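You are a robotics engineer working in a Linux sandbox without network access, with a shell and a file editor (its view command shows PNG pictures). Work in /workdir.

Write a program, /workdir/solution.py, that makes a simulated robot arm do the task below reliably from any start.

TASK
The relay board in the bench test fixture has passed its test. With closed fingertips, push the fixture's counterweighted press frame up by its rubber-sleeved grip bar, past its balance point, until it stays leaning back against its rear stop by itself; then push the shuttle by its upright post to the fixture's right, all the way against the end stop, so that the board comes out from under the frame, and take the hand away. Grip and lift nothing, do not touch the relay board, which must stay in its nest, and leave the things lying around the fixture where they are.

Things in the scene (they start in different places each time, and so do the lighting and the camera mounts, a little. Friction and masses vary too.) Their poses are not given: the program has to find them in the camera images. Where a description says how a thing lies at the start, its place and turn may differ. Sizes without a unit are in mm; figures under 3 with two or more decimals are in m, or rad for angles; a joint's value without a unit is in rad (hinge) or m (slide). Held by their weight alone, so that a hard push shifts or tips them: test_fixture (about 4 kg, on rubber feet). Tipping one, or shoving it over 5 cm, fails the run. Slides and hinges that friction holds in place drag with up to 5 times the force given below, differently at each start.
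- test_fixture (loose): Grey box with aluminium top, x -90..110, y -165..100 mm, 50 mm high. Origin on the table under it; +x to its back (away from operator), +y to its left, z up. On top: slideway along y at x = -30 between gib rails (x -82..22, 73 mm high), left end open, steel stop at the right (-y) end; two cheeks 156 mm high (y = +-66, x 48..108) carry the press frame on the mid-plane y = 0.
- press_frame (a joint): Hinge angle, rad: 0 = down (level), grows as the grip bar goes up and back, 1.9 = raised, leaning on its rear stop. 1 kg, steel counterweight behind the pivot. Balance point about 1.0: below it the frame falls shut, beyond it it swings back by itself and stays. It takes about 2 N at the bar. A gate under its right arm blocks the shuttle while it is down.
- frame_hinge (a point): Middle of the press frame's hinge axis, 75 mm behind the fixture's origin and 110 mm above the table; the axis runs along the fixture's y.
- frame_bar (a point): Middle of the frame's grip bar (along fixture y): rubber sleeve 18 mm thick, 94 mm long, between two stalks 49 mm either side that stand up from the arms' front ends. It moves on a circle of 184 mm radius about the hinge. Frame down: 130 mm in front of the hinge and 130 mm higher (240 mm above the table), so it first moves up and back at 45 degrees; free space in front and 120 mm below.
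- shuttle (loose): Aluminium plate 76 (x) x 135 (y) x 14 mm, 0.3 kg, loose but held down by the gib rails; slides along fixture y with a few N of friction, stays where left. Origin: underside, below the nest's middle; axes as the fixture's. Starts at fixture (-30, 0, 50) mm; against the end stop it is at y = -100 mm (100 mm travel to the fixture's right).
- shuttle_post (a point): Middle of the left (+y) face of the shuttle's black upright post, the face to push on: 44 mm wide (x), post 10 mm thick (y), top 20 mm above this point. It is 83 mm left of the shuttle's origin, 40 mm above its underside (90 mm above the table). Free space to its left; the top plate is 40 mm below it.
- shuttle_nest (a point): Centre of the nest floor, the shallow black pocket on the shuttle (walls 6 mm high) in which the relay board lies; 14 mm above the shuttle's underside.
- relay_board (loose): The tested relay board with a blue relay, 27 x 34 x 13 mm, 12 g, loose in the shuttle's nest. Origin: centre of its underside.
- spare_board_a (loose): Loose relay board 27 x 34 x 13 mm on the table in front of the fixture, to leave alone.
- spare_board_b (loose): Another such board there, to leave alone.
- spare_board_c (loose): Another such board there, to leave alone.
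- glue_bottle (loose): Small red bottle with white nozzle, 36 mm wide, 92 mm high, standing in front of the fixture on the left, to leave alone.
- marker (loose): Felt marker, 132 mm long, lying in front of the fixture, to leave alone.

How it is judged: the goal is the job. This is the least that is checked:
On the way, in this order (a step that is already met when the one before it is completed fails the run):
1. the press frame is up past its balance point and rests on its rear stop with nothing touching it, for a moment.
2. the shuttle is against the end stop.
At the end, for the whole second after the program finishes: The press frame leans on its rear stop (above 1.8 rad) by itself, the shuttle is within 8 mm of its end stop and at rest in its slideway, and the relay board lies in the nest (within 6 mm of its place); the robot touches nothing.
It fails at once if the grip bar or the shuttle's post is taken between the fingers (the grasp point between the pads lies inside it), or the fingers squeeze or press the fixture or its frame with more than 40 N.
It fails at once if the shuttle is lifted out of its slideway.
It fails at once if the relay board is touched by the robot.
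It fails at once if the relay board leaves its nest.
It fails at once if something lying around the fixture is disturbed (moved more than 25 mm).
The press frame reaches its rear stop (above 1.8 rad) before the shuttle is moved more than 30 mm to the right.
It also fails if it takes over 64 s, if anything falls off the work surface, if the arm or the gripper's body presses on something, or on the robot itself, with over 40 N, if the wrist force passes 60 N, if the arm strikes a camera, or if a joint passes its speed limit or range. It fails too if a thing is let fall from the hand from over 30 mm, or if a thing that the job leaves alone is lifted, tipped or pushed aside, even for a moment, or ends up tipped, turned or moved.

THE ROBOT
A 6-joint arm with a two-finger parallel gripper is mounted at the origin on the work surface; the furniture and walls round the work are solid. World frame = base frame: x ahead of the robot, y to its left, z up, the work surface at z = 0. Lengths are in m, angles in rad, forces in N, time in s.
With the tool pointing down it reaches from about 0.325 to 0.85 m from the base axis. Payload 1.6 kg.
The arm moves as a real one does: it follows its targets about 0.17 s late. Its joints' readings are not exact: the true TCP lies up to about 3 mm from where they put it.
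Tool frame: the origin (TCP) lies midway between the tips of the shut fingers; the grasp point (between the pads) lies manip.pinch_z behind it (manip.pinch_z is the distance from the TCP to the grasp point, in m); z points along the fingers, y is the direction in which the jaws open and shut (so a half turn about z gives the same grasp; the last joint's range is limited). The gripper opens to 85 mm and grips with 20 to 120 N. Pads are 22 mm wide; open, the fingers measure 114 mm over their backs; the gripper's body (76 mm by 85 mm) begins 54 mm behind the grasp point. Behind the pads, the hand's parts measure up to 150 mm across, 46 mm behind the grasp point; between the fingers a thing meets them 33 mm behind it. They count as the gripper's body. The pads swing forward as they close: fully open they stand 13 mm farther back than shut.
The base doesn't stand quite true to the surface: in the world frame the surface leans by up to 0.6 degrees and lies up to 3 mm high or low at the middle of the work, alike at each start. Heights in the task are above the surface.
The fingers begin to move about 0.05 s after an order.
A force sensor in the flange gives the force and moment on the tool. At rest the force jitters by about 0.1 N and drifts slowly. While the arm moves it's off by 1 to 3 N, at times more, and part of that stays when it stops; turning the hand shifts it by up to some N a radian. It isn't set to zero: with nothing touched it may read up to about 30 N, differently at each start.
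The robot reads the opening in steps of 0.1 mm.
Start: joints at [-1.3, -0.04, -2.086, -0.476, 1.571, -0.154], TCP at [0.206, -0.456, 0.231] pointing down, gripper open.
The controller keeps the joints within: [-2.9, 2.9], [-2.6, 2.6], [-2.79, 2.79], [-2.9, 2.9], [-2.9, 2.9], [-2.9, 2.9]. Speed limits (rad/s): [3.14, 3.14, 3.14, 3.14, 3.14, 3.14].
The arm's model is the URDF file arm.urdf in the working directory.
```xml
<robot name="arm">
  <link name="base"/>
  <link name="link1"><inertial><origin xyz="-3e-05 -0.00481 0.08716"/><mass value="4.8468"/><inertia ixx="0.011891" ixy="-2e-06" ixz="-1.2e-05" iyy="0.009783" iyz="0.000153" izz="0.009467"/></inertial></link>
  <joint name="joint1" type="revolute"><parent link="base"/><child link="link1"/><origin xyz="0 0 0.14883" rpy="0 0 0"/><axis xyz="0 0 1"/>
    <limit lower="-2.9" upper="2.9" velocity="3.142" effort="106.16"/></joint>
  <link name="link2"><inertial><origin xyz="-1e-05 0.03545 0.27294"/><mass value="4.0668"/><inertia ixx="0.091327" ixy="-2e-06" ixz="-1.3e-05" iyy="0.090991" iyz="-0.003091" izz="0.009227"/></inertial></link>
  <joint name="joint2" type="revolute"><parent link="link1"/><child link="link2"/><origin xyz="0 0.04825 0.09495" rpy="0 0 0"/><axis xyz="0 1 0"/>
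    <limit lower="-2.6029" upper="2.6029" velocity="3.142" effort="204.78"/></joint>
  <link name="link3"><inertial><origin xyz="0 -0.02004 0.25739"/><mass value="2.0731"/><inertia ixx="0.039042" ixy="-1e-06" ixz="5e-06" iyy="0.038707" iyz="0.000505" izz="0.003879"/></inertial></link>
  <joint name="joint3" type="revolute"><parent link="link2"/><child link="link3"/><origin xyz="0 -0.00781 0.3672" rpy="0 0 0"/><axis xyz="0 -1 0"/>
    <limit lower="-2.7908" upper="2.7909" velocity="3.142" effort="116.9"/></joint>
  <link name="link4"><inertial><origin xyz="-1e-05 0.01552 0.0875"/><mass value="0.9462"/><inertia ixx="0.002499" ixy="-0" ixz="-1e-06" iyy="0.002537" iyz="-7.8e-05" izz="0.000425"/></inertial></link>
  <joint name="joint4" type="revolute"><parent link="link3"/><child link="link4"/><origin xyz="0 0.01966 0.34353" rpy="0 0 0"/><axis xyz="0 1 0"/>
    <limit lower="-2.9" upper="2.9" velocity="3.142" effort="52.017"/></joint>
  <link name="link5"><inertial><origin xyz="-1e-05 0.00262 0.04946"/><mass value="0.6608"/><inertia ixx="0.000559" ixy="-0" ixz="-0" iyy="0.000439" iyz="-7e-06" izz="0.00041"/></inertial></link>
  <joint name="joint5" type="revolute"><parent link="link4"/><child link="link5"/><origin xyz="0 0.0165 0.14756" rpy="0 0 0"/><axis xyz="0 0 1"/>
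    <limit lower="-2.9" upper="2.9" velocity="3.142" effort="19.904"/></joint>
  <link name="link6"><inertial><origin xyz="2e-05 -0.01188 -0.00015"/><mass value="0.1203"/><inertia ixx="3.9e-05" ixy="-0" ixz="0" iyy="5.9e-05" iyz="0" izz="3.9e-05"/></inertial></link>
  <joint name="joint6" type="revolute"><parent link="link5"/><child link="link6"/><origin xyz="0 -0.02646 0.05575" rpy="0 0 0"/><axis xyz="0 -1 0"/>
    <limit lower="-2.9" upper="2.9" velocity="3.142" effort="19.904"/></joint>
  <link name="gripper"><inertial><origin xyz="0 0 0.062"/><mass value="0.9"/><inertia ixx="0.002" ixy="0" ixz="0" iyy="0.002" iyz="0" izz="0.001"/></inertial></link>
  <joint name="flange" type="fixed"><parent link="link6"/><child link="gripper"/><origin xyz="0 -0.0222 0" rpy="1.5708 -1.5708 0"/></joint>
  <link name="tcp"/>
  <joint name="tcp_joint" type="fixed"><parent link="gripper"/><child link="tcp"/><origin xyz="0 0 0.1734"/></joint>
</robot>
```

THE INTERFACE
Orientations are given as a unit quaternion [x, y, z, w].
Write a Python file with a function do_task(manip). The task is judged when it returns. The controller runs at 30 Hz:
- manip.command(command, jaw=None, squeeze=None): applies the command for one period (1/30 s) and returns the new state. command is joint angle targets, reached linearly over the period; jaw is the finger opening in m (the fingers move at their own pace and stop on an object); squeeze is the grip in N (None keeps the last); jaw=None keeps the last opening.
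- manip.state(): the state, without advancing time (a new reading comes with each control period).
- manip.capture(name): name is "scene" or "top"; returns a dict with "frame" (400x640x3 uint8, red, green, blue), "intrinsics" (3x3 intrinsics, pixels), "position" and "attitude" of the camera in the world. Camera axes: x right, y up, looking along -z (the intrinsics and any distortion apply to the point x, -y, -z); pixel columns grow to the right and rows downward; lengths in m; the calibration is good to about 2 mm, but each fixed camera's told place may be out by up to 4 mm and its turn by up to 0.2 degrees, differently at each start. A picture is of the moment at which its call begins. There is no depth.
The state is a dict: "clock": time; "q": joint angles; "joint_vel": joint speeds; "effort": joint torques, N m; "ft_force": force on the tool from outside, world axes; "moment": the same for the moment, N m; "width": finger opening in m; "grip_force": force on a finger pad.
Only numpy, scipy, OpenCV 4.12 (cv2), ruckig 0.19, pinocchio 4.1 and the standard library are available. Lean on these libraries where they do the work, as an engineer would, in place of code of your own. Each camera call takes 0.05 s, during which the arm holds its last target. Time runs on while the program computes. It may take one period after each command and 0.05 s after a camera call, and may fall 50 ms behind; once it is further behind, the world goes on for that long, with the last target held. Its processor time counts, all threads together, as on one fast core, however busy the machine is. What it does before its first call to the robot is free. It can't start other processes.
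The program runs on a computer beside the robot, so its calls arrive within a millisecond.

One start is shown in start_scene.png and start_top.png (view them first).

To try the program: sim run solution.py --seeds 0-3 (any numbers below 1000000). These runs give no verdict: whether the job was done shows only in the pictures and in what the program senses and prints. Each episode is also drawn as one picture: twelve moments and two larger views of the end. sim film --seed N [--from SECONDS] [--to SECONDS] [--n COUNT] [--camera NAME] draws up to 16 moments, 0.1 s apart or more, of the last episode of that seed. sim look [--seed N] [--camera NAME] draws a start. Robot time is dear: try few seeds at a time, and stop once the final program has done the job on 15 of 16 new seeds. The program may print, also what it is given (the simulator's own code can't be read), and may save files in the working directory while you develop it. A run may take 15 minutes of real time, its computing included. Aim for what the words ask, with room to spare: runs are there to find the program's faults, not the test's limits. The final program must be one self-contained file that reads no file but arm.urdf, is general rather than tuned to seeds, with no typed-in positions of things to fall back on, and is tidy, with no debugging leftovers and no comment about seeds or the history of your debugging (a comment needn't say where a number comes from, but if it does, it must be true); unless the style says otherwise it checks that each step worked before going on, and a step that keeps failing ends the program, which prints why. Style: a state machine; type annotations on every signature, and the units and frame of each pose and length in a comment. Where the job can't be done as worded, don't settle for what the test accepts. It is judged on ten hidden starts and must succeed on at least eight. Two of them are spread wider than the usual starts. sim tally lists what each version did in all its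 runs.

View /workdir/start_scene.png

View /workdir/start_top.png

```bash
cd /workdir; ls -la; cat arm.urdf | head -80; sim --help; sim run --help; sim look --help; sim film --help; nproc; python3 -V
```

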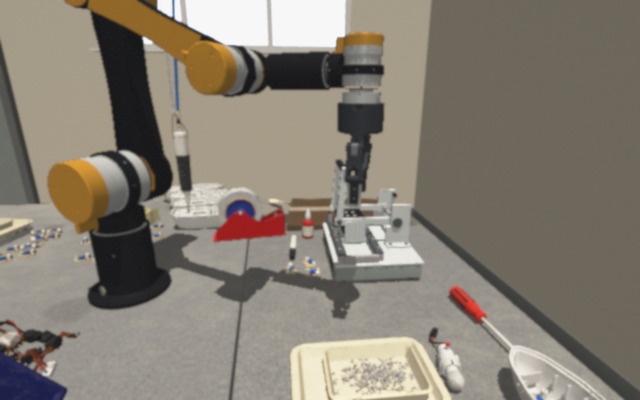

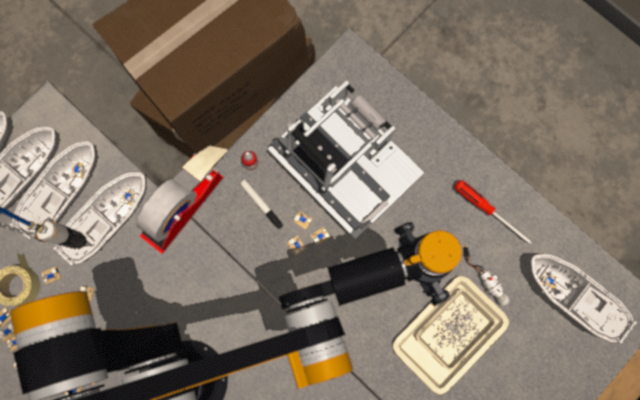

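```text
total 696
drwxr-xr-x  3 agent agent   4096 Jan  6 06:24 .
drwxr-xr-x 23 root  root    4096 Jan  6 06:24 ..
-rw-r--r--  1 agent agent   3058 Jan  1  1970 arm.urdf
drwxr-xr-x  2 agent agent   4096 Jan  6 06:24 pics
-rw-r--r--  1 agent agent 291821 Jan  1  1970 start_scene.png
-rw-r--r--  1 agent agent 399679 Jan  1  1970 start_top.png
<robot name="arm">
  <link name="base"/>
  <link name="link1"><inertial><origin xyz="-3e-05 -0.00481 0.08716"/><mass value="4.8468"/><inertia ixx="0.011891" ixy="-2e-06" ixz="-1.2e-05" iyy="0.009783" iyz="0.000153" izz="0.009467"/></inertial></link>
  <joint name="joint1" type="revolute"><parent link="base"/><child link="link1"/><origin xyz="0 0 0.14883" rpy="0 0 0"/><axis xyz="0 0 1"/>
    <limit lower="-2.9" upper="2.9" velocity="3.142" effort="106.16"/></joint>
  <link name="link2"><inertial><origin xyz="-1e-05 0.03545 0.27294"/><mass value="4.0668"/><inertia ixx="0.091327" ixy="-2e-06" ixz="-1.3e-05" iyy="0.090991" iyz="-0.003091" izz="0.009227"/></inertial></link>
  <joint name="joint2" type="revolute"><parent link="link1"/><child link="link2"/><origin xyz="0 0.04825 0.09495" rpy="0 0 0"/><axis xyz="0 1 0"/>
    <limit lower="-2.6029" upper="2.6029" velocity="3.142" effort="204.78"/></joint>
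  <link name="link3"><inertial><origin xyz="0 -0.02004 0.25739"/><mass value="2.0731"/><inertia ixx="0.039042" ixy="-1e-06" ixz="5e-06" iyy="0.038707" iyz="0.000505" izz="0.003879"/></inertial></link>
  <joint name="joint3" type="revolute"><parent link="link2"/><child link="link3"/><origin xyz="0 -0.00781 0.3672" rpy="0 0 0"/><axis xyz="0 -1 0"/>
    <limit lower="-2.7908" upper="2.7909" velocity="3.142" effort="116.9"/></joint>
  <link name="link4"><inertial><origin xyz="-1e-05 0.01552 0.0875"/><mass value="0.9462"/><inertia ixx="0.002499" ixy="-0" ixz="-1e-06" iyy="0.002537" iyz="-7.8e-05" izz="0.000425"/></inertial></link>
  <joint name="joint4" type="revolute"><parent link="link3"/><child link="link4"/><origin xyz="0 0.01966 0.34353" rpy="0 0 0"/><axis xyz="0 1 0"/>
    <limit lower="-2.9" upper="2.9" velocity="3.142" effort="52.017"/></joint>
  <link name="link5"><inertial><origin xyz="-1e-05 0.00262 0.04946"/><mass value="0.6608"/><inertia ixx="0.000559" ixy="-0" ixz="-0" iyy="0.000439" iyz="-7e-06" izz="0.00041"/></inertial></link>
  <joint name="joint5" type="revolute"><parent link="link4"/><child link="link5"/><origin xyz="0 0.0165 0.14756" rpy="0 0 0"/><axis xyz="0 0 1"/>
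    <limit lower="-2.9" upper="2.9" velocity="3.142" effort="19.904"/></joint>
  <link name="link6"><inertial><origin xyz="2e-05 -0.01188 -0.00015"/><mass value="0.1203"/><inertia ixx="3.9e-05" ixy="-0" ixz="0" iyy="5.9e-05" iyz="0" izz="3.9e-05"/></inertial></link>
  <joint name="joint6" type="revolute"><parent link="link5"/><child link="link6"/><origin xyz="0 -0.02646 0.05575" rpy="0 0 0"/><axis xyz="0 -1 0"/>
    <limit lower="-2.9" upper="2.9" velocity="3.142" effort="19.904"/></joint>
  <link name="gripper"><inertial><origin xyz="0 0 0.062"/><mass value="0.9"/><inertia ixx="0.002" ixy="0" ixz="0" iyy="0.002" iyz="0" izz="0.001"/></inertial></link>
  <joint name="flange" type="fixed"><parent link="link6"/><child link="gripper"/><origin xyz="0 -0.0222 0" rpy="1.5708 -1.5708 0"/></joint>
  <link name="tcp"/>
  <joint name="tcp_joint" type="fixed"><parent link="gripper"/><child link="tcp"/><origin xyz="0 0 0.1734"/></joint>
</robot>usage: sim [-h] {run,look,film,tally} ...

positional arguments:
  {run,look,film,tally}

options:
  -h, --help            show this help message and exit
usage: sim run [-h] [--seeds SEEDS] [--film] program

positional arguments:
  program

options:
  -h, --help     show this help message and exit
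  --seeds SEEDS
  --film
usage: sim look [-h] [--seed SEED] [--camera CAMERA]

options:
  -h, --help       show this help message and exit
  --seed SEED
  --camera CAMERA
usage: sim film [-h] [--seed SEED] [--from START] [--to STOP] [--n N]
                [--camera CAMERA]

options:
  -h, --help       show this help message and exit
  --seed SEED
  --from START
  --to STOP
  --n N
  --camera CAMERA
4
Python 3.13.15
```

```bash
cd /workdir; sim look --seed 1; sim look --seed 2 --camera top; ls -R pics; sim tally; python3 -c "import matplotlib; print(matplotlib.__version__)"; pip list 2>/dev/null
```

```text
picture: /workdir/pics/look_1.png
picture: /workdir/pics/look_2.png
pics:
look_1.png
look_2.png
no runs yet
Traceback (most recent call last):
  File "<string>", line 1, in <module>
    import matplotlib; print(matplotlib.__version__)
    ^^^^^^^^^^^^^^^^^
ModuleNotFoundError: No module named 'matplotlib'
```

View /workdir/pics/look_1.png

View /workdir/pics/look_2.png

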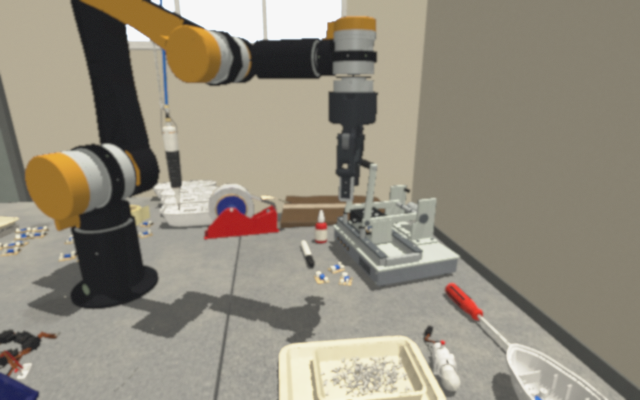

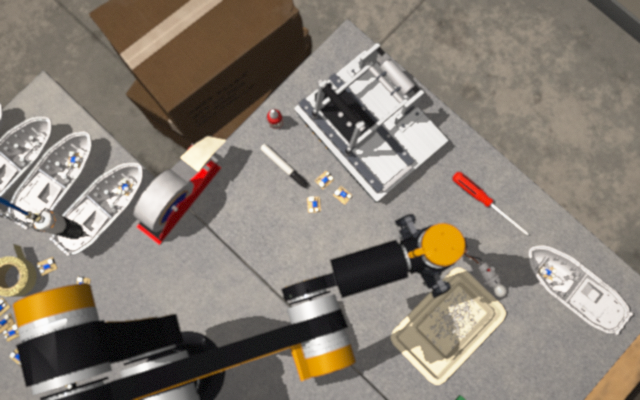

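```bash
cd /workdir; mkdir -p data; cat > grab.py <<'E'
import numpy as np, pickle, glob, time
def do_task(manip):
    d={n:[manip.capture(n) for _ in range(2)] for n in ("top","scene")}
    d['state']=manip.state()
    k=len(glob.glob('/workdir/data/g*.pkl'))
    print(k,[a for a in dir(manip) if not a.startswith('_')],manip.pinch_z)
    for n in ("top","scene"): print({a:b for a,b in d[n][0].items() if a!='frame'})
    print(d['state'])
    pickle.dump(d,open('/workdir/data/g%d_%d.pkl'%(k,time.time_ns()%100000),'wb'))
E
time sim run grab.py --seeds 0-1; ls data pics
```

```text
seed 0: ran (1.5 s)
  peaks (forces smoothed over 0.04 s; joint_speed as a share of its limit): {'wrist_N': 0.02, 'joint_speed': 0.0}
  printed:
    1 ['Unreachable', 'capture', 'command', 'pinch_z', 'state'] 0.0187
    {'intrinsics': array([[685.30920249,   0.        , 311.2442418 ],
           [  0.        , 685.30920249, 192.3020493 ],
           [  0.        ,   0.        ,   1.        ]]), 'position': array([ 0.13442882, -0.25231675,  1.44847938]), 'attitude': array([ 0.0601373 , -0.06412541, -0.70275485,  0.7059795 ])}
    {'intrinsics': array([[354.27733372,   0.        , 316.80801113],
           [  0.        , 354.27733372, 199.77585449],
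           [  0.        ,   0.        ,   1.        ]]), 'position': array([-0.29241135, -0.76956788,  0.40538807]), 'attitude': array([ 0.53318438, -0.25377171, -0.37126596,  0.71657234])}
    {'clock': 0.2, 'q': array([-1.30093674, -0.03979536, -2.08632405, -0.47341149,  1.57138086,
           -0.15379937]), 'joint_vel': array([ 8.99007591e-04,  3.34896694e-04, -7.32328087e-05,  7.03670865e-04,
           -7.49295445e-05,  2.27465743e-03]), 'effort': array([ 1.56654908e-01, -2.00034557e+01,  1.96667649e+01, -4.29051451e+00,
            1.53018930e-02, -3.39712760e-03]), 'ft_force': array([ 2.57188455,  4.61866268, -8.14822608]), 'moment': array([ 0.14286629, -0.02352556,  0.05103591]), 'grip_force': 0.0, 'width': 0.08535}
seed 1: ran (1.5 s)
  peaks (forces smoothed over 0.04 s; joint_speed as a share of its limit): {'wrist_N': 0.02, 'joint_speed': 0.0}
  printed:
    0 ['Unreachable', 'capture', 'command', 'pinch_z', 'state'] 0.0187
    {'intrinsics': array([[685.30920249,   0.        , 311.2442418 ],
           [  0.        , 685.30920249, 192.3020493 ],
           [  0.        ,   0.        ,   1.        ]]), 'position': array([ 0.13665264, -0.26377255,  1.44560415]), 'attitude': array([-0.04988979,  0.05703113,  0.71154247, -0.69854547])}
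    {'intrinsics': array([[354.27733372,   0.        , 316.80801113],
           [  0.        , 354.27733372, 199.77585449],
           [  0.        ,   0.        ,   1.        ]]), 'position': array([-0.27706513, -0.75175131,  0.40977149]), 'attitude': array([ 0.52757142, -0.26196788, -0.36393224,  0.72152239])}
    {'clock': 0.2, 'q': array([-1.30096235, -0.03977566, -2.08631074, -0.47341269,  1.57135252,
           -0.1538008 ]), 'joint_vel': array([-4.71236683e-05,  2.66354371e-04,  5.87722056e-04, -8.64952226e-04,
            3.61865411e-04,  9.22098104e-04]), 'effort': array([ 1.58069484e-01, -2.00093703e+01,  1.96667649e+01, -4.29204214e+00,
            1.46095605e-02, -3.83056616e-03]), 'ft_force': array([ 0.3727512 , -5.14796271, -2.26199894]), 'moment': array([ 9.42874797e-03,  5.75327813e-06, -1.76472470e-03]), 'grip_force': 0.0, 'width': 0.08535}
2 run
data:
g0_23676.pkl
g1_6997.pkl

pics:
look_1.png
look_2.png

real	0m10.590s
user	0m0.044s
sys	0m0.008s
```

```bash
cd /workdir; rm data/*; cat > grab.py <<'E'
import pickle
def do_task(manip):
    d={n:[manip.capture(n) for _ in range(2)] for n in ("top","scene")}
    tag='%06d'%int(abs(d['top'][0]['position'][0])*1e6)
    print(tag)
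    pickle.dump(d,open('/workdir/data/g%s.pkl'%tag,'wb'))
E
sim run grab.py --seeds 0-11 > log.txt; python3 - <<'E'
import re,os
t=open('log.txt').read()
for s,tag in re.findall(r'seed (\d+):.*?printed:\s+(\d+)',t,re.S): os.rename(f'data/g{tag}.pkl',f'data/s{s}.pkl')
import pickle,cv2,numpy as np
T=[];S=[]
for s in range(12):
    d=pickle.load(open(f'data/s{s}.pkl','rb'))
    T.append(cv2.resize(d['top'][0]['frame'][10:270,220:500,::-1],None,fx=1.7,fy=1.7,interpolation=cv2.INTER_CUBIC))
    S.append(cv2.resize(d['scene'][0]['frame'][130:310,270:480,::-1],None,fx=2.2,fy=2.2,interpolation=cv2.INTER_CUBIC))
g=lambda L:np.vstack([np.hstack(L[i:i+4]) for i in (0,4,8)])
cv2.imwrite('pics/T.png',g(T));cv2.imwrite('pics/S.png',g(S))
E
```

View /workdir/pics/T.png

View /workdir/pics/S.png

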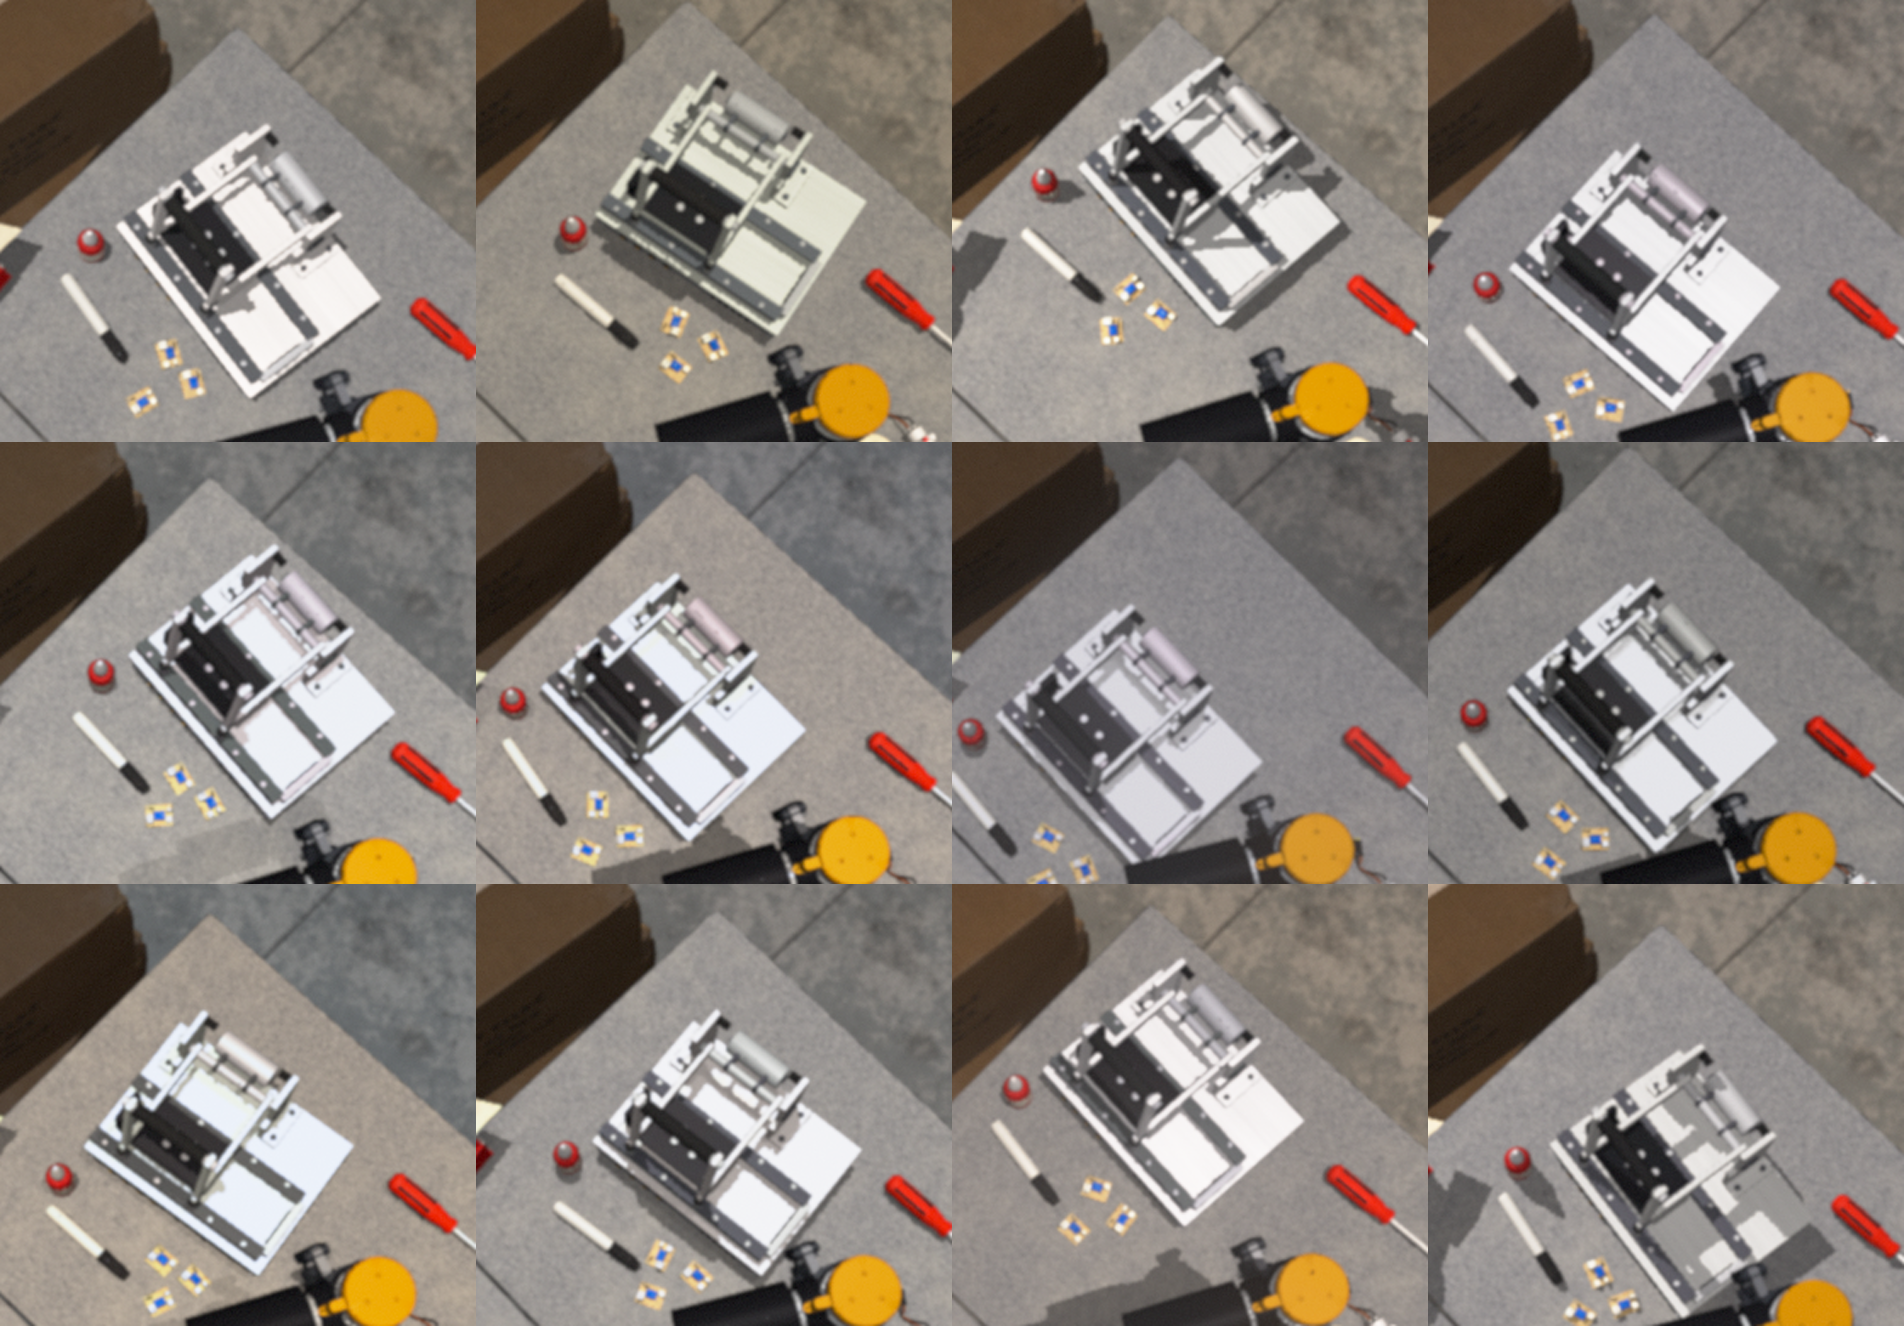

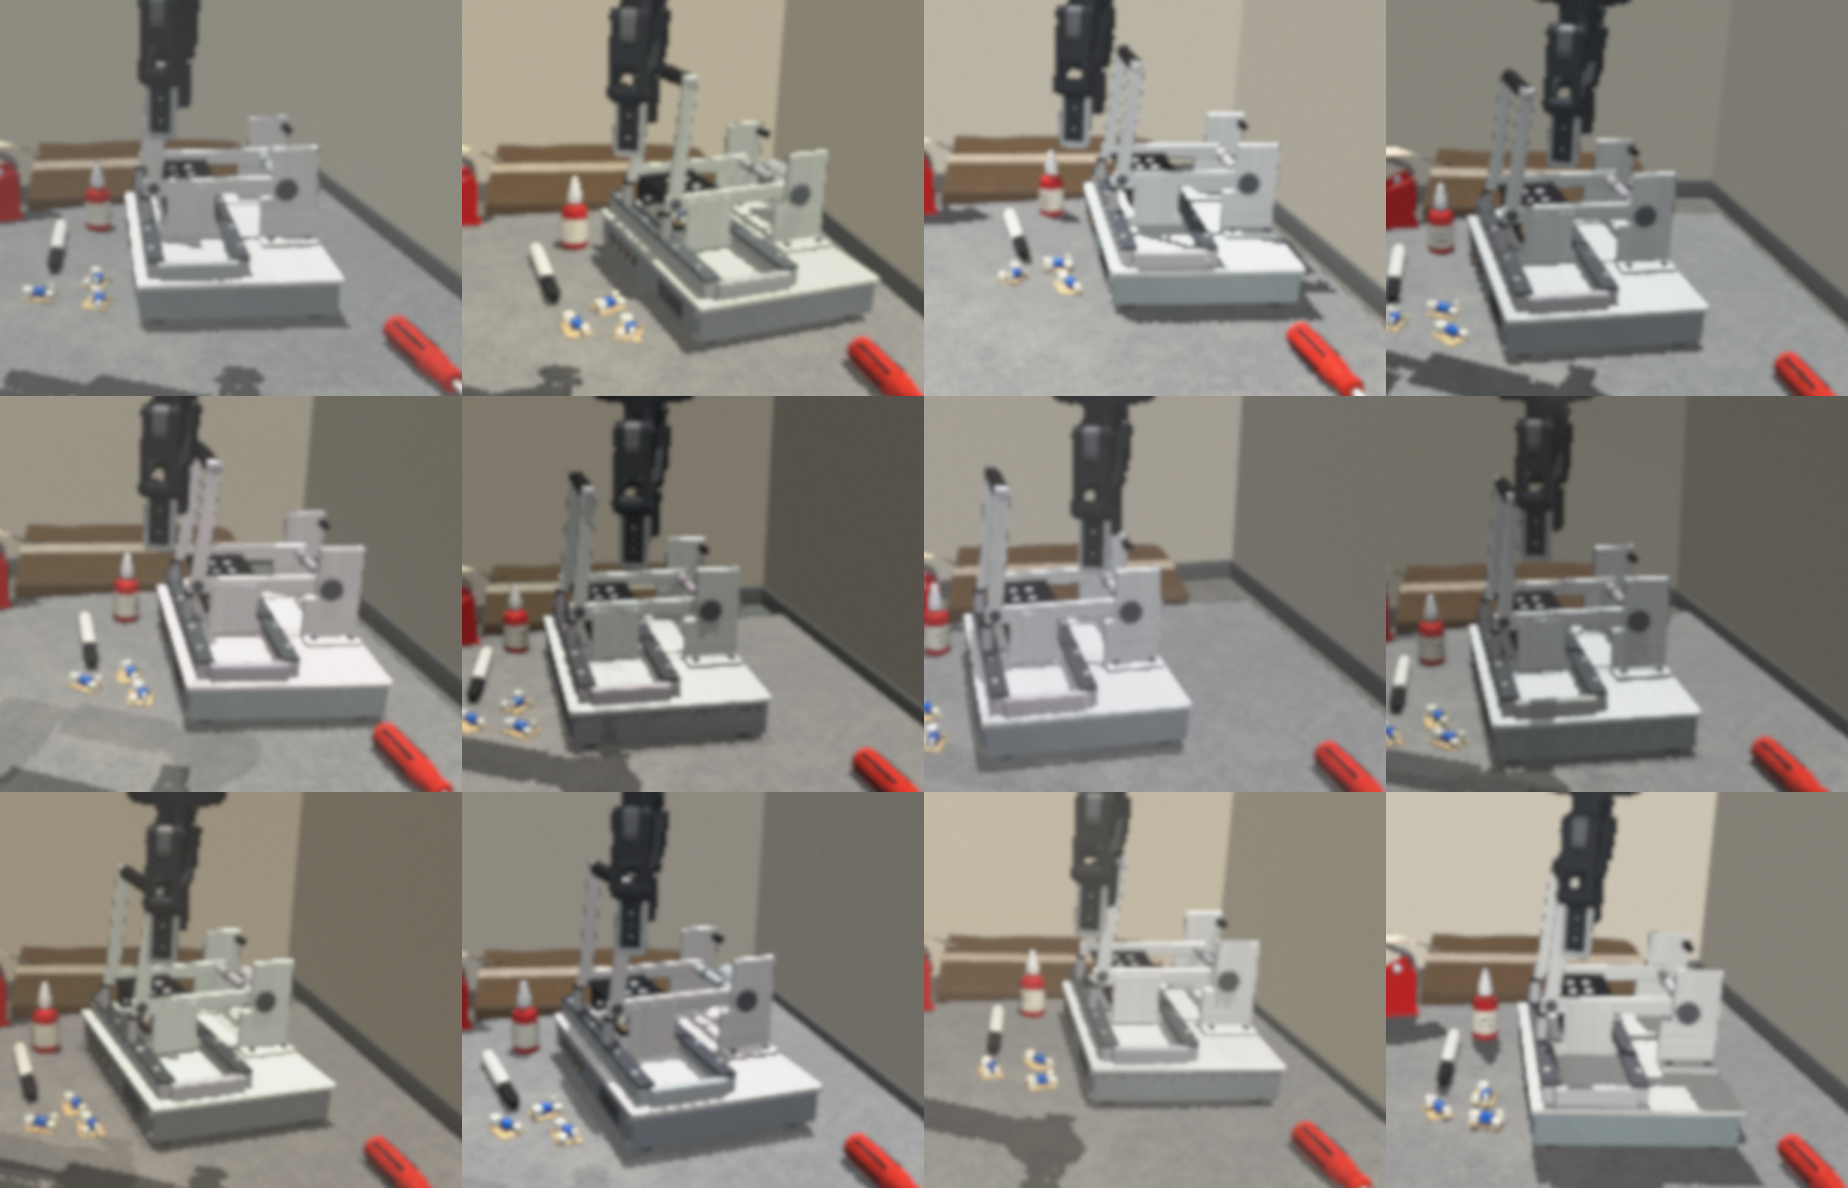

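```bash
cd /workdir; cat > util.py <<'E'
import pickle,cv2,numpy as np
from scipy.spatial.transform import Rotation as R
def load(s): return pickle.load(open(f'/workdir/data/s{s}.pkl','rb'))
def proj(c,P):
    p=(P-c['position'])@R.from_quat(c['attitude']).as_matrix()*[1,-1,-1]
    u=p@c['intrinsics'].T
    return u[...,:2]/u[...,2:]
def W(pose,P):
    P=np.asarray(P,float)
    return P@R.from_euler('z',pose[2]).as_matrix().T+[pose[0],pose[1],pose[3] if len(pose)>3 else 0]
def rect(c,pose,z,xr,yr,res):
    # rows: x decreasing, cols: y decreasing
    X,Y=np.meshgrid(np.arange(xr[1],xr[0],-res),np.arange(yr[1],yr[0],-res),indexing='ij')
    u=proj(c,W(pose,np.stack([X,Y,X*0+z],-1))).astype(np.float32)
    return cv2.remap(c['frame'],u[...,0],u[...,1],cv2.INTER_CUBIC)
E
python3 - <<'E'
from util import *
d=load(10)
im=rect(d['top'][0],(0,0,0),0.05,(-0.2,0.9),(-0.8,0.4),0.001)[...,::-1].copy()
for x in np.arange(-.2,.9,.1):
    r=int((0.9-x)*1000);cv2.line(im,(0,r),(1200,r),(0,255,0),1);cv2.putText(im,'%.1f'%x,(0,r),0,.5,(0,255,255))
for y in np.arange(-.8,.4,.1):
    r=int((0.4-y)*1000);cv2.line(im,(r,0),(r,1200),(0,255,0),1);cv2.putText(im,'%.1f'%y,(r,15),0,.5,(0,255,255))
cv2.imwrite('pics/a.png',im)
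E
```

View /workdir/pics/a.png

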